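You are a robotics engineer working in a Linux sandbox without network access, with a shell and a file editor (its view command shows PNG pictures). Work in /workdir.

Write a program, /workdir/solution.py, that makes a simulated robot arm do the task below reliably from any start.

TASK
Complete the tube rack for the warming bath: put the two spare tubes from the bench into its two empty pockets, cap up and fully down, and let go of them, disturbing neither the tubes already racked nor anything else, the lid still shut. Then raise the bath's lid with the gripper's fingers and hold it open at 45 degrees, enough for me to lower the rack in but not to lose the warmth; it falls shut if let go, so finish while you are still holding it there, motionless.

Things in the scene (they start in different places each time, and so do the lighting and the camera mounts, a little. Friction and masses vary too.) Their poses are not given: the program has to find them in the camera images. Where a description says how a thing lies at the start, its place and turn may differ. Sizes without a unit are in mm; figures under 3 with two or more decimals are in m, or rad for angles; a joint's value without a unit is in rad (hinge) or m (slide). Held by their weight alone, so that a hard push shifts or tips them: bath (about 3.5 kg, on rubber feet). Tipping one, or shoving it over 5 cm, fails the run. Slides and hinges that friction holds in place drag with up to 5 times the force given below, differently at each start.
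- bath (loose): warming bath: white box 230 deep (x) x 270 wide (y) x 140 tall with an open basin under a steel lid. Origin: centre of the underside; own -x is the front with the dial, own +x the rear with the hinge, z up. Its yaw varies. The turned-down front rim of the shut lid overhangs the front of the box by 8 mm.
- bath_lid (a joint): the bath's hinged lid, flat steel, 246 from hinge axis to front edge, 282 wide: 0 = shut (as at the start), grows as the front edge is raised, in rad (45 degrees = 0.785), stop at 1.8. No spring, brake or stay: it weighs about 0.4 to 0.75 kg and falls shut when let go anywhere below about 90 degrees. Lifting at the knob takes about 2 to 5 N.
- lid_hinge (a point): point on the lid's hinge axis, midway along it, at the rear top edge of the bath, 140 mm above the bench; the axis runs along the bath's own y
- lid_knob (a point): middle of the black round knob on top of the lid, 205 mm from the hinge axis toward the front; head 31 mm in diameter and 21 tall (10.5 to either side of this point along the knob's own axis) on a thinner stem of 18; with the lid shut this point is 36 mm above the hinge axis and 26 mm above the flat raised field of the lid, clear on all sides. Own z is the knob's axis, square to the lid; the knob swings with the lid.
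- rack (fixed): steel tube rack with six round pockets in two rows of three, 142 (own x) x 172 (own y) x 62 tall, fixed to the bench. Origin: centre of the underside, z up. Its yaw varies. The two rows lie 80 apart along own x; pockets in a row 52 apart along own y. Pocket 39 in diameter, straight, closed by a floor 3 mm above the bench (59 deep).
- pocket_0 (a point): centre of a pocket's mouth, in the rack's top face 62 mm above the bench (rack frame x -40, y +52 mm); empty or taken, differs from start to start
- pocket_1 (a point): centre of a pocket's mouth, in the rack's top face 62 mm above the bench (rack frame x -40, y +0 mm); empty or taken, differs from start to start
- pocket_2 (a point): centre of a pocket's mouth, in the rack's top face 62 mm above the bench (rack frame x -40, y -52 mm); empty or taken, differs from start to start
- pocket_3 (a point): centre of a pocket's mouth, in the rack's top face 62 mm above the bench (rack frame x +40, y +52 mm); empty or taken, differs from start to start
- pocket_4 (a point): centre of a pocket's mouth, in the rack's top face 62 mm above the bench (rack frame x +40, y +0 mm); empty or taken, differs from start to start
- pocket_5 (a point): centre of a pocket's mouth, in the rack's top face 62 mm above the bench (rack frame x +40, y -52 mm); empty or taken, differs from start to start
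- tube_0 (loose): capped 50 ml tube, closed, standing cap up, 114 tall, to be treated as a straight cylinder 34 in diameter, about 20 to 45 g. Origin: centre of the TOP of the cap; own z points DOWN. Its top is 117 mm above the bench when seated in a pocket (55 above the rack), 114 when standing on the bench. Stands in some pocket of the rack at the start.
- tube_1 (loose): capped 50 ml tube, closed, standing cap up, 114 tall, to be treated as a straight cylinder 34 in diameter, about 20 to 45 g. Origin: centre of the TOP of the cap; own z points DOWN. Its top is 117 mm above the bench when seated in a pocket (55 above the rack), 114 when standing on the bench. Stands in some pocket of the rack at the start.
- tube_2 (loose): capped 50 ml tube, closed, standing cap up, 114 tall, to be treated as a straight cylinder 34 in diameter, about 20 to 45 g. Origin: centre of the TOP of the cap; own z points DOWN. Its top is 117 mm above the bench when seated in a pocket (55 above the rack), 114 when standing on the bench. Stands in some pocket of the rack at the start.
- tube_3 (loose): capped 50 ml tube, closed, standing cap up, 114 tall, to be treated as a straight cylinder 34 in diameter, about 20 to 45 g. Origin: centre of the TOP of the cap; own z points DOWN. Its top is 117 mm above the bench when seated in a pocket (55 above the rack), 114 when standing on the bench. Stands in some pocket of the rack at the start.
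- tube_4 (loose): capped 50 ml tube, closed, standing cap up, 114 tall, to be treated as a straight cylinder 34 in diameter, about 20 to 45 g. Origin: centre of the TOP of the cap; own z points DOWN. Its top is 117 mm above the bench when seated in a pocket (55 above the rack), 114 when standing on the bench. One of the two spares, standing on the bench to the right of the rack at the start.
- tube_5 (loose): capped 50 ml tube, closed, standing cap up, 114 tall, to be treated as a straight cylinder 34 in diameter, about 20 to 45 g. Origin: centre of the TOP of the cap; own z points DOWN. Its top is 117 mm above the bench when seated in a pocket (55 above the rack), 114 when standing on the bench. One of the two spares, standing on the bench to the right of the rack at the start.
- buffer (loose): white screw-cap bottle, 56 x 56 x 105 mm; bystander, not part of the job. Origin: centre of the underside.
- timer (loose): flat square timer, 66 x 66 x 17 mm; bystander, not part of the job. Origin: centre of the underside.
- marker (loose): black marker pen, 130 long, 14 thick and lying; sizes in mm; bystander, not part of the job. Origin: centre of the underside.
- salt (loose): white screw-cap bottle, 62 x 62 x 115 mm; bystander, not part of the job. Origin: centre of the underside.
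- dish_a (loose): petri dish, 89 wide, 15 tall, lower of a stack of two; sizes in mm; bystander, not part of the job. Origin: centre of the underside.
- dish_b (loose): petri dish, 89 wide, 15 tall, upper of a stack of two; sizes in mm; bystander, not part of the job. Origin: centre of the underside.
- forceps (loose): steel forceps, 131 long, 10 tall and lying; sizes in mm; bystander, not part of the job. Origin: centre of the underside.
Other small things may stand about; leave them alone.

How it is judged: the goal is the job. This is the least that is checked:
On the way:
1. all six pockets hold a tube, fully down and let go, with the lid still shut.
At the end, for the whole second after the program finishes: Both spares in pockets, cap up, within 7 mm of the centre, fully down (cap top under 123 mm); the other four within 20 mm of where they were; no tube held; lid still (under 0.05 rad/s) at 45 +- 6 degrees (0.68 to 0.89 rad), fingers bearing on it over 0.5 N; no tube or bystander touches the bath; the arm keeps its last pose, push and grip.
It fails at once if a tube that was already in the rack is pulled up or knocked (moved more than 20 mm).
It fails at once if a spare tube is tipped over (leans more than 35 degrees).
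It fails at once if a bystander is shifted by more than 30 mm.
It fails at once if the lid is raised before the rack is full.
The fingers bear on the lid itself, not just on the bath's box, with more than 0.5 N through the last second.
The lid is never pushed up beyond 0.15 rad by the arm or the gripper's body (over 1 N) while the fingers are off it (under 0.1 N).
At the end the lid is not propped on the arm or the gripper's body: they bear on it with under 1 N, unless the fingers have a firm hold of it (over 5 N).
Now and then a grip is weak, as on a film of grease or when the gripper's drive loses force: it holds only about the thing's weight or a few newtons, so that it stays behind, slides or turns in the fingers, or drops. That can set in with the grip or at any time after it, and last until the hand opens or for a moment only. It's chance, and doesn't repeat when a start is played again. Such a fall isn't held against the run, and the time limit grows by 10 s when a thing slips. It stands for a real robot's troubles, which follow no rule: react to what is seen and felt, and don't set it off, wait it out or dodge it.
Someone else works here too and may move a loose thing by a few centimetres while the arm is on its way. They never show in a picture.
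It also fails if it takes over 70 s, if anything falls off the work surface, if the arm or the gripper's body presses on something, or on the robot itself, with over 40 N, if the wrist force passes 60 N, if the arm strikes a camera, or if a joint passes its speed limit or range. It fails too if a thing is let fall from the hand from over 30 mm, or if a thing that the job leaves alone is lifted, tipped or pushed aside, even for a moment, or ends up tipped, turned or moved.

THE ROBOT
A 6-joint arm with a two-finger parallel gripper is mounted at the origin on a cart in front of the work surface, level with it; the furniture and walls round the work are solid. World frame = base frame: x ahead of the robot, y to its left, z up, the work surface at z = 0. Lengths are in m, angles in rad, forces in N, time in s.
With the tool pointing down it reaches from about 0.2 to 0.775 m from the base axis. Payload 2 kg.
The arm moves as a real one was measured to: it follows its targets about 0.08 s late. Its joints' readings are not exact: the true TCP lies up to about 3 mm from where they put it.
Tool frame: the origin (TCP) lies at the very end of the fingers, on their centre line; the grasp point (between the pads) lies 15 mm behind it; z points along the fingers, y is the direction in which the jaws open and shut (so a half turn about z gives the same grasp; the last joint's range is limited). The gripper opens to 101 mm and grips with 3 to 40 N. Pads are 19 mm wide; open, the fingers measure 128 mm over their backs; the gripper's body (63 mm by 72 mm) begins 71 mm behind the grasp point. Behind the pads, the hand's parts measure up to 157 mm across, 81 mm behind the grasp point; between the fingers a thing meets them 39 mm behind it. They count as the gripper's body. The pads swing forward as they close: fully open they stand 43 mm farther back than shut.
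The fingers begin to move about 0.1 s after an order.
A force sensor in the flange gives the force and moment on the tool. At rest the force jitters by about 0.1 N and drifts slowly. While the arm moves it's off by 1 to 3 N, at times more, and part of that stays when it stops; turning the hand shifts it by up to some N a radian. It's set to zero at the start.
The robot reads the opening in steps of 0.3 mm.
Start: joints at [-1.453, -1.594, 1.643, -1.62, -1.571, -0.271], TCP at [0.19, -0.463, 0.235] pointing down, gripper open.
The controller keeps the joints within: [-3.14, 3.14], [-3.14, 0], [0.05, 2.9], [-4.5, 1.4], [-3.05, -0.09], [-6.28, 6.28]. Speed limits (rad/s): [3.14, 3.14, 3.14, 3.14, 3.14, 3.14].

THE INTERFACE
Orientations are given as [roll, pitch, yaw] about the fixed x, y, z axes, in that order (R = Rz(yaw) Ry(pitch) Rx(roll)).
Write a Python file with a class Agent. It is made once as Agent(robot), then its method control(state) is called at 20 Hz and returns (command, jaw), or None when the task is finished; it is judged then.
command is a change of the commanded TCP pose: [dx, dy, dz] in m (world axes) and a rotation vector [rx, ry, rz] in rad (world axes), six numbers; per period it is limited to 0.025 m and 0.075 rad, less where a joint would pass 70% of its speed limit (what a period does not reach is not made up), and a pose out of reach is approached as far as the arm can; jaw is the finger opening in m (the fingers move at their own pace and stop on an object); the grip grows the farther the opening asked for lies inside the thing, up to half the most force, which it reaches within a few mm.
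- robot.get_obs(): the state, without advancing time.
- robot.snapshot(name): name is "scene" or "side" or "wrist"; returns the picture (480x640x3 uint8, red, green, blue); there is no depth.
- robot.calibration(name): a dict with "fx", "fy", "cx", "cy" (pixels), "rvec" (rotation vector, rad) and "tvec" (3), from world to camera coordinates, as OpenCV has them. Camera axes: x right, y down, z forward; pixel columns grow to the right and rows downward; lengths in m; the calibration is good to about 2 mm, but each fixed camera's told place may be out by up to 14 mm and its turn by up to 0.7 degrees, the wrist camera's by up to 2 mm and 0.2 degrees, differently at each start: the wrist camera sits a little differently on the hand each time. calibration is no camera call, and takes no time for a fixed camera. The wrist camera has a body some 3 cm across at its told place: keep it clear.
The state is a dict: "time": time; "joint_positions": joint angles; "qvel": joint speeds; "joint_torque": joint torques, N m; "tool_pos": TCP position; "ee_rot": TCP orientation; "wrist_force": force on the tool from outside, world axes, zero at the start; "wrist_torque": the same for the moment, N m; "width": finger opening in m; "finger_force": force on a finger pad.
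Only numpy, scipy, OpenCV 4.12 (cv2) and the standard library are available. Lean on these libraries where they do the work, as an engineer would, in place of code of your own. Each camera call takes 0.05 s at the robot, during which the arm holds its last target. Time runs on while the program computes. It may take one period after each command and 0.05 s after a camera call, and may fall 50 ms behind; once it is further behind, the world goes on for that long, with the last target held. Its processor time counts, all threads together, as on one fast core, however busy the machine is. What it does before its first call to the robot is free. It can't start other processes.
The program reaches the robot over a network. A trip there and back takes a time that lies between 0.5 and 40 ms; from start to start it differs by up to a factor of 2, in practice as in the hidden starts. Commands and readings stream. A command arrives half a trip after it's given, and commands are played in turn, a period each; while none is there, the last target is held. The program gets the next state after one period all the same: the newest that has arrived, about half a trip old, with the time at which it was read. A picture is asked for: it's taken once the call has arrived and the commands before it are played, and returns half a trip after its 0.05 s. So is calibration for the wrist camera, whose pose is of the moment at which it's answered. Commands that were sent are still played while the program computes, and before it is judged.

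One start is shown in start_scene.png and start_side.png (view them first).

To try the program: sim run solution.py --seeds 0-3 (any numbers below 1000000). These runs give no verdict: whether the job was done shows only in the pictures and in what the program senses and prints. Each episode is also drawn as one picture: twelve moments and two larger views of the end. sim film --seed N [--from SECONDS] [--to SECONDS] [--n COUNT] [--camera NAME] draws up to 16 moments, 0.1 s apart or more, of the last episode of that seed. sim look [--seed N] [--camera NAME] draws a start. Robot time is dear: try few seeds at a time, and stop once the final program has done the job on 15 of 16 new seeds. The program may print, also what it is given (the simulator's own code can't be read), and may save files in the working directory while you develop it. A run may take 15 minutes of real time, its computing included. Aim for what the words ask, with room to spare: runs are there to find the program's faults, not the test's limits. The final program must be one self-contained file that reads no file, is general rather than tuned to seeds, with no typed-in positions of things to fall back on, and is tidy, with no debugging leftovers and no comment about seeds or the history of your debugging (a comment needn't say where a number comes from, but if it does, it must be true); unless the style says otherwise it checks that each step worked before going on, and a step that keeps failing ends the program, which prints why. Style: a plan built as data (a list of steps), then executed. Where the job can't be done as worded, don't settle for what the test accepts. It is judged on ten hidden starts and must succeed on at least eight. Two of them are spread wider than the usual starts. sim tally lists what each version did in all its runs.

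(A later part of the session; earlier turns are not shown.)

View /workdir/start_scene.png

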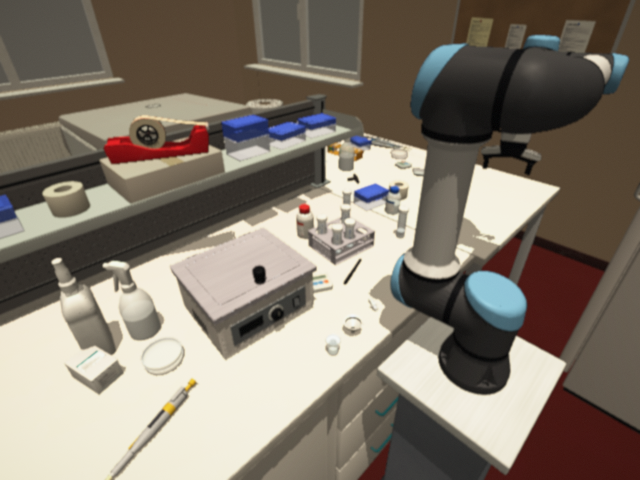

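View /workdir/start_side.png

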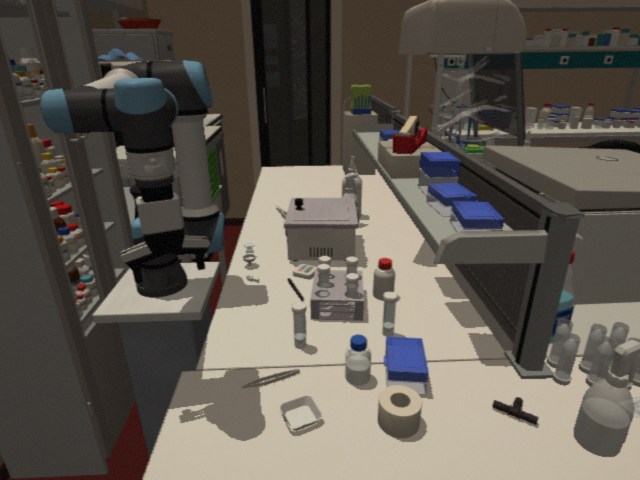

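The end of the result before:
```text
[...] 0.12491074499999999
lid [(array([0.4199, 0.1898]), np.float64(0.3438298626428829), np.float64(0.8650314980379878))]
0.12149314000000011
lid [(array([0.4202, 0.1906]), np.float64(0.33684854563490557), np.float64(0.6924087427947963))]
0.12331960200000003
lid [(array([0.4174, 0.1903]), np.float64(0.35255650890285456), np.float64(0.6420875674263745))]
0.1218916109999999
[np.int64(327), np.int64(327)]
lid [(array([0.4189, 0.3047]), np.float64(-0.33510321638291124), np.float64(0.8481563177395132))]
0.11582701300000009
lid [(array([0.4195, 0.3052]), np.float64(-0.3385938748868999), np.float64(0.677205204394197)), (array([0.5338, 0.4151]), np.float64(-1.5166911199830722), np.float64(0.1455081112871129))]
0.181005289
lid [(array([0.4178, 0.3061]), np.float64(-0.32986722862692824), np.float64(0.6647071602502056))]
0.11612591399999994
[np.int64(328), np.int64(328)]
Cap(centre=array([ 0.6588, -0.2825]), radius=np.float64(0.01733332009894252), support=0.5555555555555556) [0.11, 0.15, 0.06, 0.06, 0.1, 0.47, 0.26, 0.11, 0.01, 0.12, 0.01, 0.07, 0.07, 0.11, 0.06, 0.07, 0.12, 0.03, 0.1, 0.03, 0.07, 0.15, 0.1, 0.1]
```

```bash
cd /workdir; sim run dev.py --seeds 8-15 > d/o1.txt; grep -v ': done' d/o1.txt | cut -c1-230
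```

```text
seed 8: ran (40.9 s, 1.36 s of it while the program computed)
  peaks (forces smoothed over 0.04 s; joint_speed as a share of its limit): {'wrist_N': 13.85, 'joint_speed': 0.6}; upsets: ['tube_4 was moved 16 mm at 10.5 s']
  printed:
    Rack(centre=array([ 0.536, -0.056]), yaw=np.float64(-0.10471975511965978)) [1, 2] [array([ 0.5596, -0.2946]), array([ 0.5842, -0.2314])]
    mount [ 1.3003  0.3704  2.0966 -0.7477  2.0869 -0.9211] [0 1 4 4 4 4 4] rms 0.6945904556351944 0.25477450721929457
    Rack(centre=array([ 0.535 , -0.0571]), yaw=np.float64(-0.12204224351576609)) 0.5466666666666666 Rack(centre=array([ 0.5349, -0.057 ]), yaw=np.float64(-0.12270947617055039)) 0.5366666666666666
    hold 0.011786115494600067 0.0 [-95. -95.]
    hold 0.011786115494600067 0.0 [-95. -95.]
    tube [ 0.569 -0.283] [-0.1597 -0.1082] 0.7916666666666666
    sag 0.4 side [ 0.0488 -0.0068] r 16.6 s 0.67 0.033228 18.6
    sag 0.5 side [ 0.1956 -0.0276] r 16.6 s 0.64 0.033228 18.6
    sag 0.2 side [ 0.119  -0.0167] r 16.7 s 0.67 0.033228 18.6
    wall [-0.044  -0.3884 -0.4021]
    seat True False -0.6052631578947337 [-3.3853  0.9085 16.4649]
    hold 0.011786115494599965 0.0 [-95. -95.]
    tube [ 0.5846 -0.2321] [ 0.0174 -0.1373] 0.7916666666666666
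    sag 0.7 side [ 0.0921 -0.0129] r 16.7 s 0.69 0.033228 18.7
    sag 0.7 side [ 0.1118 -0.0156] r 16.6 s 0.65 0.033228 18.7
    sag 0.5 side [ 0.1337 -0.0188] r 16.7 s 0.65 0.033228 18.7
    wall [-0.0632  0.4364  0.0731]
    seat True False -0.6052631578947337 [-2.6623  0.9982 12.6796]
    [array([-0.5, -0.3]), array([-0.2, -0.8]), array([ 0.2, -0.8]), array([-0. ,  0.1]), array([-0.3,  0. ]), array([-0.3,  0.3])]
    lid [(array([0.4211, 0.3105]), np.float64(-0.26354471705114374), np.float64(0.7595253252795633))]
    lid [(array([0.4216, 0.3111]), np.float64(-0.26354471705114374), np.float64(0.6261310062560449))]
    knob again [array([-2.3412,  0.7595])]
    knob 0.030104000000000002 [-1.5547  1.2122  2.496 ]
    give [-0.69   -0.0463  0.7625] [-2.8273 -0.0206  3.3451] 0.030104000000000002
    rows 327 327
    LOG d/r_1d8290.pkl
seed 9: ran (46.49 s, 1.38 s of it while the program computed)
  peaks (forces smoothed over 0.04 s; joint_speed as a share of its limit): {'wrist_N': 8.27, 'joint_speed': 0.62}; upsets: ['tube_4 was moved 22 mm at 10.5 s']
  printed:
    Rack(centre=array([ 0.59, -0.18]), yaw=np.float64(-0.07853981633974483)) [4, 5] [array([ 0.6015, -0.3156]), array([ 0.4309, -0.2521])]
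    mount [ 2.1084  2.5835  2.9108 -0.3633  1.5727 -1.3864] [2 4 4 4 2 4 4] rms 0.4319171435398362 0.17428744095008
    Rack(centre=array([ 0.5896, -0.1798]), yaw=np.float64(-0.06357371519326481)) 0.6266666666666667 Rack(centre=array([ 0.5897, -0.1795]), yaw=np.float64(-0.06197298524248267)) 0.55
    hold 0.01188479470356579 0.0 [-90. -90.]
    tube [ 0.6024 -0.3156] [-0.1218  0.3806] 0.7916666666666666
    sag -0.6 side [-0.6808  0.0256] r 16.7 s 0.60 0.033228 18.4
    sag -2.0 side [-0.7503  0.0277] r 17.4 s 0.60 0.033228 18.4
    sag 1.7 side [-0.8513  0.0302] r 17.5 s 0.60 0.033228 18.4
    wall [ 0.5776 -0.1635  0.1485]
    seat True False -1.0789473684210544 [-1.004   0.795   7.8928]
    hold 0.01188479470356588 0.0 [-90. -90.]
    hold 0.01188479470356588 0.0 [-90. -90.]
    tube [ 0.4123 -0.2631] [-0.324   0.5194] 0.8194444444444444
    sag 12.7 side [-0.6601  0.025 ] r 15.9 s 0.79 0.033796 2.5
     25.1 s  lift spare 2: the tube slipped
    hold 0.01188479470356588 0.0 [-90. -90.]
    tube [ 0.4117 -0.2622] [ 0.0039 -0.1069] 0.8333333333333334
    sag 0.7 side [-0.6231  0.024 ] r 16.5 s 0.68 0.033228 18.3
    sag 0.1 side [-0.9786  0.0334] r 16.9 s 0.54 0.033228 18.3
    sag 0.7 side [-0.7064  0.0263] r 16.6 s 0.57 0.033228 18.3
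    wall [-0.1977 -0.4383  0.3578]
    seat True False 0.8157894736842142 [-1.295   0.9789  9.5502]
    [array([0.4, 0.9]), array([-0.3,  0.4]), array([-0.2,  0.3]), array([-0.5,  0.3]), array([-0.1, -0.2]), array([-0. , -0.2])]
    lid [(array([0.4565, 0.1557]), np.float64(0.4590215932745087), np.float64(0.8297311973245511))]
    lid [(array([0.4576, 0.1555]), np.float64(0.46251225177849736), np.float64(0.6417289894603514))]
    knob again [array([-2.4098, -0.6349])]
    knob 0.030104000000000002 [-3.4772 -0.6491  3.7098]
    give [-0.7078 -0.6097  0.9926] [-2.6339 -2.7368  2.148 ] 0.030104000000000002
    rows 325 325
    LOG d/r_2ca841.pkl
seed 10: ran (41.65 s, 1.21 s of it while the program computed)
  peaks (forces smoothed over 0.04 s; joint_speed as a share of its limit): {'wrist_N': 12.13, 'joint_speed': 0.61}
  printed:
    Rack(centre=array([ 0.582, -0.078]), yaw=np.float64(-0.2617993877991494)) [0, 2] [array([ 0.4504, -0.2783]), array([ 0.5847, -0.2603])]
    mount [ 0.8941  0.3438  1.4923 -2.0228  2.2165  0.1349] [0 1 4 4 4 4 4] rms 1.0001922229510656 0.1425493249818531
    Rack(centre=array([ 0.5798, -0.0803]), yaw=np.float64(-0.27138636751072454)) 0.5266666666666666 Rack(centre=array([ 0.5797, -0.0801]), yaw=np.float64(-0.27576859925676644)) 0.49333333333333335
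    hold 0.011723937948568186 0.0 [-110. -110.]
    tube [ 0.4476 -0.28  ] [-0.2759  0.04  ] 0.8194444444444444
    sag -0.0 side [-0.9406  0.4002] r 16.6 s 0.56 0.033228 18.3
    sag 0.1 side [-0.606   0.2609] r 16.5 s 0.61 0.033228 18.3
    sag -0.1 side [-0.9044  0.3853] r 16.6 s 0.57 0.033228 18.3
    wall [0.0905 0.1665 0.6818]
    seat True False 0.8157894736842142 [-3.1556  0.3476 11.8958]
    hold 0.011723937948568195 0.0 [-110. -110.]
    tube [ 0.5827 -0.2624] [-0.0536  0.6033] 0.9166666666666666
    sag -0.2 side [-0.7972  0.341 ] r 16.6 s 0.58 0.033228 18.5
    sag 1.6 side [-0.7094  0.3043] r 17.5 s 0.58 0.033228 18.5
    sag 1.5 side [-0.718   0.3082] r 17.5 s 0.65 0.033228 18.5
    wall [-0.1246 -0.7089 -0.1353]
    seat True False -1.5526315789473748 [-4.0179  1.4684 14.6891]
    [array([-0. , -0.7]), array([ 0. , -0.1]), array([ 0.4, -0.2]), array([1. , 0.9]), array([-0.4,  0.4]), array([-0.5,  0.7])]
    lid [(array([0.4423, 0.2782]), np.float64(0.13089969389957473), np.float64(0.8436460633610202))]
    lid [(array([0.4433, 0.2789]), np.float64(0.13788101090755206), np.float64(0.6767406472620819))]
    knob again [array([-2.804 ,  0.0686])]
    knob 0.030104000000000002 [-2.8854 -0.9492  3.0629]
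    give [-0.6401 -0.5989  0.7904] [-4.9898 -3.1482  0.4586] 0.030104000000000002
    rows 326 326
    LOG d/r_eac354.pkl
seed 11: ran (40.53 s, 1.32 s of it while the program computed)
  peaks (forces smoothed over 0.04 s; joint_speed as a share of its limit): {'wrist_N': 11.37, 'joint_speed': 0.62}
  printed:
    Rack(centre=array([ 0.526, -0.216]), yaw=np.float64(0.026179938779914945)) [2, 4] [array([ 0.396 , -0.3269]), array([ 0.6482, -0.2294])]
    mount [-0.2124  1.9991  1.8704  0.0214  2.3968  0.3557] [2 4 4 3 1 4 4] rms 1.008960527773221 0.10505921069005637
    Rack(centre=array([ 0.5271, -0.2185]), yaw=np.float64(0.0287691614790482)) 0.44333333333333336 Rack(centre=array([ 0.5273, -0.2186]), yaw=np.float64(0.027554794637279337)) 0.48
    hold 0.011337334943220976 0.0 [-85. -85.]
    tube [ 0.3966 -0.3294] [-0.0756 -0.0865] 0.9722222222222222
    sag 0.3 side [0.0084 0.0004] r 16.5 s 0.79 0.033228 18.6
    sag 0.4 side [-0.076  -0.0036] r 16.5 s 0.76 0.033228 18.6
    sag 0.3 side [0.0318 0.0015] r 16.6 s 0.71 0.033228 18.6
    wall [ 0.0936 -0.3501  0.0983]
    seat True False 0.3421052631578936 [-2.7384  2.0199 14.3102]
    hold 0.011214601836602552 0.0 [-130.  -85.]
    tube [ 0.65   -0.2317] [0.3694 0.066 ] 0.8611111111111112
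    sag -0.2 side [-0.0308  0.0281] r 16.8 s 0.68 0.033228 18.5
    sag 2.9 side [-0.1085  0.0985] r 16.1 s 0.75 0.032944 26.7
    sag 3.0 side [-0.1317 -0.0063] r 16.3 s 0.74 0.032944 26.7
    wall [-0.1539 -0.2564  0.2135]
    seat True False 0.3421052631578936 [-1.9163  0.7565 11.2028]
    [array([ 0.4, -0.3]), array([-0.5, -0.4]), array([-0.2, -0.1]), array([-0. , -0.4]), array([-0.1,  0.1]), array([-0.3,  0.5])]
    lid [(array([0.4179, 0.2765]), np.float64(-0.34906585039886584), np.float64(0.8670604709516714))]
    lid [(array([0.4184, 0.2766]), np.float64(-0.34906585039886584), np.float64(0.6955052531768559))]
    knob again [array([-1.993 ,  0.8359])]
    knob 0.030104000000000002 [-1.9697 -0.1768  2.5512]
    give [-0.4358  0.1297  0.5488] [-1.7243  1.1617  3.9666] 0.030104000000000002
    rows 328 328
    LOG d/r_651e7a.pkl
seed 12: ran (41.51 s, 1.1 s of it while the program computed)
  peaks (forces smoothed over 0.04 s; joint_speed as a share of its limit): {'wrist_N': 8.21, 'joint_speed': 0.56}
  printed:
    Rack(centre=array([ 0.616, -0.25 ]), yaw=np.float64(-0.3665191429188092)) [0, 5] [array([ 0.4877, -0.3539]), array([ 0.3917, -0.2703])]
    mount [-2.3393  0.6106  4.4178 -1.0684  0.1354 -1.9607] [3 4 4 2 0 4 4] rms 0.5538128662139754 0.14030518995521254
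    Rack(centre=array([ 0.615 , -0.2497]), yaw=np.float64(-0.3473464040817336)) 0.51 Rack(centre=array([ 0.6153, -0.2496]), yaw=np.float64(-0.3443355179267106)) 0.5833333333333334
    hold 0.01190950864800564 0.0 [-115. -115.]
    tube [ 0.4866 -0.3537] [0.09   0.4519] 0.9027777777777778
    sag -0.9 side [-0.7014  0.3673] r 16.6 s 0.64 0.033228 18.3
    sag -0.9 side [-0.7211  0.3773] r 16.6 s 0.64 0.033228 18.3
    sag -1.0 side [-0.7235  0.3785] r 16.6 s 0.64 0.033228 18.3
    wall [-0.1156  0.3214 -0.008 ]
    seat True False 0.8157894736842142 [-1.983   1.3647 10.2514]
    hold 0.01190950864800564 0.0 [-115. -115.]
    tube [ 0.3904 -0.2707] [0.1218 0.242 ] 0.9444444444444444
    sag -0.5 side [-0.7093  0.3714] r 16.5 s 0.72 0.033228 18.3
    sag -0.6 side [-0.8064  0.4207] r 16.6 s 0.68 0.033228 18.3
    sag -0.3 side [-0.6896  0.361 ] r 16.5 s 0.69 0.033228 18.3
    wall [ 0.4929 -0.2043  0.0839]
    seat True False 1.7631578947368416 [-2.3407  1.3173  9.9745]
    [array([ 0.3, -0.3]), array([-0.1,  0. ]), array([-0.1,  0.5]), array([ 0.2, -0.1]), array([-0.4,  0.6]), array([ 0., -0.])]
    lid [(array([0.414 , 0.2511]), np.float64(-0.5270894341022875), np.float64(0.8014910374964327))]
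    lid [(array([0.4144, 0.251 ]), np.float64(-0.5270894341022875), np.float64(0.6528679058966013))]
    knob again [array([-1.5153,  1.3491])]
    knob 0.030104000000000002 [-3.0898 -0.9932  4.4098]
    give [-0.3715  0.2318  0.5237] [-3.8088  3.7691  1.538 ] 0.030104000000000002
    rows 325 325
    LOG d/r_e35842.pkl
seed 13: ran (47.52 s, 1.77 s of it while the program computed)
  peaks (forces smoothed over 0.04 s; joint_speed as a share of its limit): {'wrist_N': 14.55, 'joint_speed': 0.67}; upsets: ['tube_4 was moved 32 mm at 1.9 s']
  printed:
    Rack(centre=array([ 0.496, -0.174]), yaw=np.float64(0.026179938779914945)) [0, 2] [array([ 0.6379, -0.1886])]
      5.3 s  survey: a spare tube is not to be seen
    Rack(centre=array([ 0.496, -0.174]), yaw=np.float64(0.0)) [0, 2] [array([ 0.4634, -0.3964]), array([ 0.638 , -0.1886])]
    mount [ 3.4086  0.3408  2.4958  0.817   2.1482 -1.7954] [3 4 4 4 1 4 4] rms 0.5739249596565789 0.16403419593094928
    Rack(centre=array([ 0.497, -0.175]), yaw=np.float64(0.028246291252853748)) 0.51 Rack(centre=array([ 0.4969, -0.1751]), yaw=np.float64(0.028918534467908687)) 0.5266666666666666
    hold 0.011330142892613965 0.0 [-85. -85.]
    tube [ 0.4647 -0.3964] [-0.5174 -0.174 ] 0.625
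    sag 3.3 side [-0.6183 -0.0392] r 18.5 s 0.49 0.033228 18.5
    sag 1.8 side [-0.1438 -0.0083] r 17.3 s 0.53 0.033228 18.5
    sag 2.2 side [-0.1476 -0.0085] r 17.4 s 0.57 0.033228 18.5
    wall [ 0.1423 -0.445  -0.7114]
    seat True False -2.500000000000002 [-3.8357  1.0094 17.026 ]
    hold 0.011330142892613963 0.0 [-85. -85.]
    tube [ 0.6396 -0.1883] [-0.4997 -0.1163] 0.625
    sag 1.9 side [-0.1648 -0.0095] r 17.4 s 0.58 0.033228 18.6
    sag 2.0 side [-0.1195 -0.0068] r 17.4 s 0.61 0.033228 18.6
    sag 2.0 side [-0.1269 -0.0072] r 17.4 s 0.58 0.033228 18.6
    wall [0.1075 0.3253 0.0068]
    seat True False -2.500000000000002 [-2.2427  1.5248 14.7806]
    [array([ 0.1, -0.9]), array([-0.4, -0.2]), array([ 0.5, -0.5]), array([0.4, 0.1]), array([-0.4,  0.3]), array([-0.6,  0.4])]
    lid [(array([0.3988, 0.2863]), np.float64(-0.312413936106985), np.float64(0.8236626847106224))]
    lid [(array([0.3989, 0.287 ]), np.float64(-0.3036872898470133), np.float64(0.6168744178782885))]
    knob again [array([-2.3593,  0.8639])]
    knob 0.030104000000000002 [-1.6842 -0.1644  2.1812]
    give [-0.535  -0.2866  0.4918] [-3.0872 -2.2611  1.9715] 0.030104000000000002
    rows 326 326
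    LOG d/r_d7c6ed.pkl
seed 14: ran (40.86 s, 1.18 s of it while the program computed)
  peaks (forces smoothed over 0.04 s; joint_speed as a share of its limit): {'wrist_N': 12.78, 'joint_speed': 0.65}
  printed:
    Rack(centre=array([ 0.52 , -0.124]), yaw=np.float64(0.10471975511965978)) [1, 5] [array([ 0.6351, -0.336 ]), array([ 0.4923, -0.3139])]
    mount [ 1.8644 -1.1612  0.5384  0.2298  2.3009 -0.8146] [1 2 4 4 3 4 4] rms 0.6272733531672685 0.1943394102569914
    Rack(centre=array([ 0.5191, -0.1263]), yaw=np.float64(0.10299249235608354)) 0.5366666666666666 Rack(centre=array([ 0.5193, -0.1263]), yaw=np.float64(0.10834544875843863)) 0.37333333333333335
    hold 0.0117891769896554 0.0 [-90. -90.]
    tube [ 0.635  -0.3368] [0.0119 0.5459] 0.8333333333333334
    sag -1.0 side [-0.6559  0.0201] r 17.1 s 0.57 0.033228 18.3
    sag -0.2 side [-0.4855  0.0158] r 16.6 s 0.62 0.033228 18.3
    sag 1.2 side [-0.3889  0.0132] r 17.5 s 0.61 0.033228 18.3
    wall [ 0.1822 -0.2944  0.164 ]
    seat True False -2.0263157894736814 [-2.5095  1.1722 15.5196]
    hold 0.011789176989655509 0.0 [-90. -90.]
    tube [ 0.4919 -0.3153] [-0.078  -0.0429] 0.7777777777777778
    sag -0.1 side [-0.4714  0.0155] r 16.6 s 0.72 0.033228 18.4
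    sag -0.2 side [-0.4277  0.0143] r 16.6 s 0.58 0.033228 18.4
    sag -0.1 side [-0.3661  0.0124] r 16.5 s 0.62 0.033228 18.4
    wall [ 0.0415 -0.1792 -0.1803]
    seat True False 0.8157894736842142 [-2.0807  1.0402  9.3052]
    [array([-0.6,  0.3]), array([ 0.2, -0.7]), array([-0.5,  0.4]), array([-0.5,  1.6]), array([-1. ,  0.4]), array([-0.3, -0. ])]
    lid [(array([0.4441, 0.2705]), np.float64(-0.2268928027592628), np.float64(0.9151219401372487))]
    lid [(array([0.4444, 0.2707]), np.float64(-0.23387411976724012), np.float64(0.6985578355784021))]
    knob again [array([-2.6562,  0.349 ])]
    knob 0.030104000000000002 [-5.205  -3.7521  5.3172]
    give [-0.6959 -0.3037  0.629 ] [-5.6288 -0.3495  0.8306] 0.030104000000000002
    rows 327 327
    LOG d/r_d5f7e2.pkl
seed 15: ran (41.6 s, 1.27 s of it while the program computed)
  peaks (forces smoothed over 0.04 s; joint_speed as a share of its limit): {'wrist_N': 8.46, 'joint_speed': 0.59}
  printed:
    Rack(centre=array([ 0.606, -0.208]), yaw=np.float64(-0.15707963267948966)) [3, 4] [array([ 0.5407, -0.3642]), array([ 0.4555, -0.2801])]
    mount [-3.7706  0.9829  3.468  -2.6805  0.504  -1.7944] [3 4 4 3 1 4 4] rms 1.2086062785871015 0.1710637196045887
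    Rack(centre=array([ 0.6025, -0.2111]), yaw=np.float64(-0.1598667974743668)) 0.5233333333333333 Rack(centre=array([ 0.6031, -0.2108]), yaw=np.float64(-0.15829726657773294)) 0.5733333333333334
    hold 0.011685198669251376 0.0 [-105. -105.]
    tube [ 0.5386 -0.3655] [-0.1998  0.5246] 0.875
    sag 1.8 side [-0.765   0.2597] r 16.3 s 0.72 0.032944 26.9
    sag 1.8 side [-0.6321  0.2158] r 16.3 s 0.78 0.032944 26.9
    sag 1.8 side [-0.5952  0.2034] r 16.3 s 0.78 0.032944 26.9
    wall [-0.1832  0.3231  0.2253]
    seat True False 1.7631578947368416 [-2.8576  1.2472  8.602 ]
    hold 0.011685198669251376 0.0 [-105. -105.]
    tube [ 0.4526 -0.2815] [-0.1119  0.5775] 0.9166666666666666
    sag -0.8 side [-0.8046  0.2727] r 16.6 s 0.72 0.033228 18.4
    sag -0.6 side [-0.822   0.2783] r 16.5 s 0.68 0.033228 18.4
    sag -0.6 side [-0.6671  0.2272] r 16.5 s 0.71 0.033228 18.4
    wall [ 0.2836 -0.3135 -0.4821]
    seat True False 1.2894736842105208 [-2.5667  1.1588 10.2604]
    [array([-0.1,  1.5]), array([0.3, 0.3]), array([-0.6,  1.3]), array([-0.2, -0.1]), array([-0.1,  0.2]), array([-0.5,  0.8])]
    lid [(array([0.4116, 0.2241]), np.float64(-0.6981317007977318), np.float64(0.7336687905494611))]
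    lid [(array([0.4123, 0.2243]), np.float64(-0.6963863715457375), np.float64(0.6384836343907797))]
    knob again [array([-1.4451,  1.8317])]
    knob 0.030104000000000002 [-2.3754  0.1909  3.2326]
    give [-0.4129  0.0513  0.4279] [-4.7074  1.6444  1.234 ] 0.030104000000000002
    rows 326 326
    LOG d/r_e1a7fc.pkl
seed 8 drawn, picture: /workdir/pics/film_20_8.png
seed 9 drawn, picture: /workdir/pics/film_20_9.png
seed 10 drawn, picture: /workdir/pics/film_20_10.png
seed 11 drawn, picture: /workdir/pics/film_20_11.png
seed 12 drawn, picture: /workdir/pics/film_20_12.png
seed 13 drawn, picture: /workdir/pics/film_20_13.png
seed 14 drawn, picture: /workdir/pics/film_20_14.png
seed 15 drawn, picture: /workdir/pics/film_20_15.png
8 run
```

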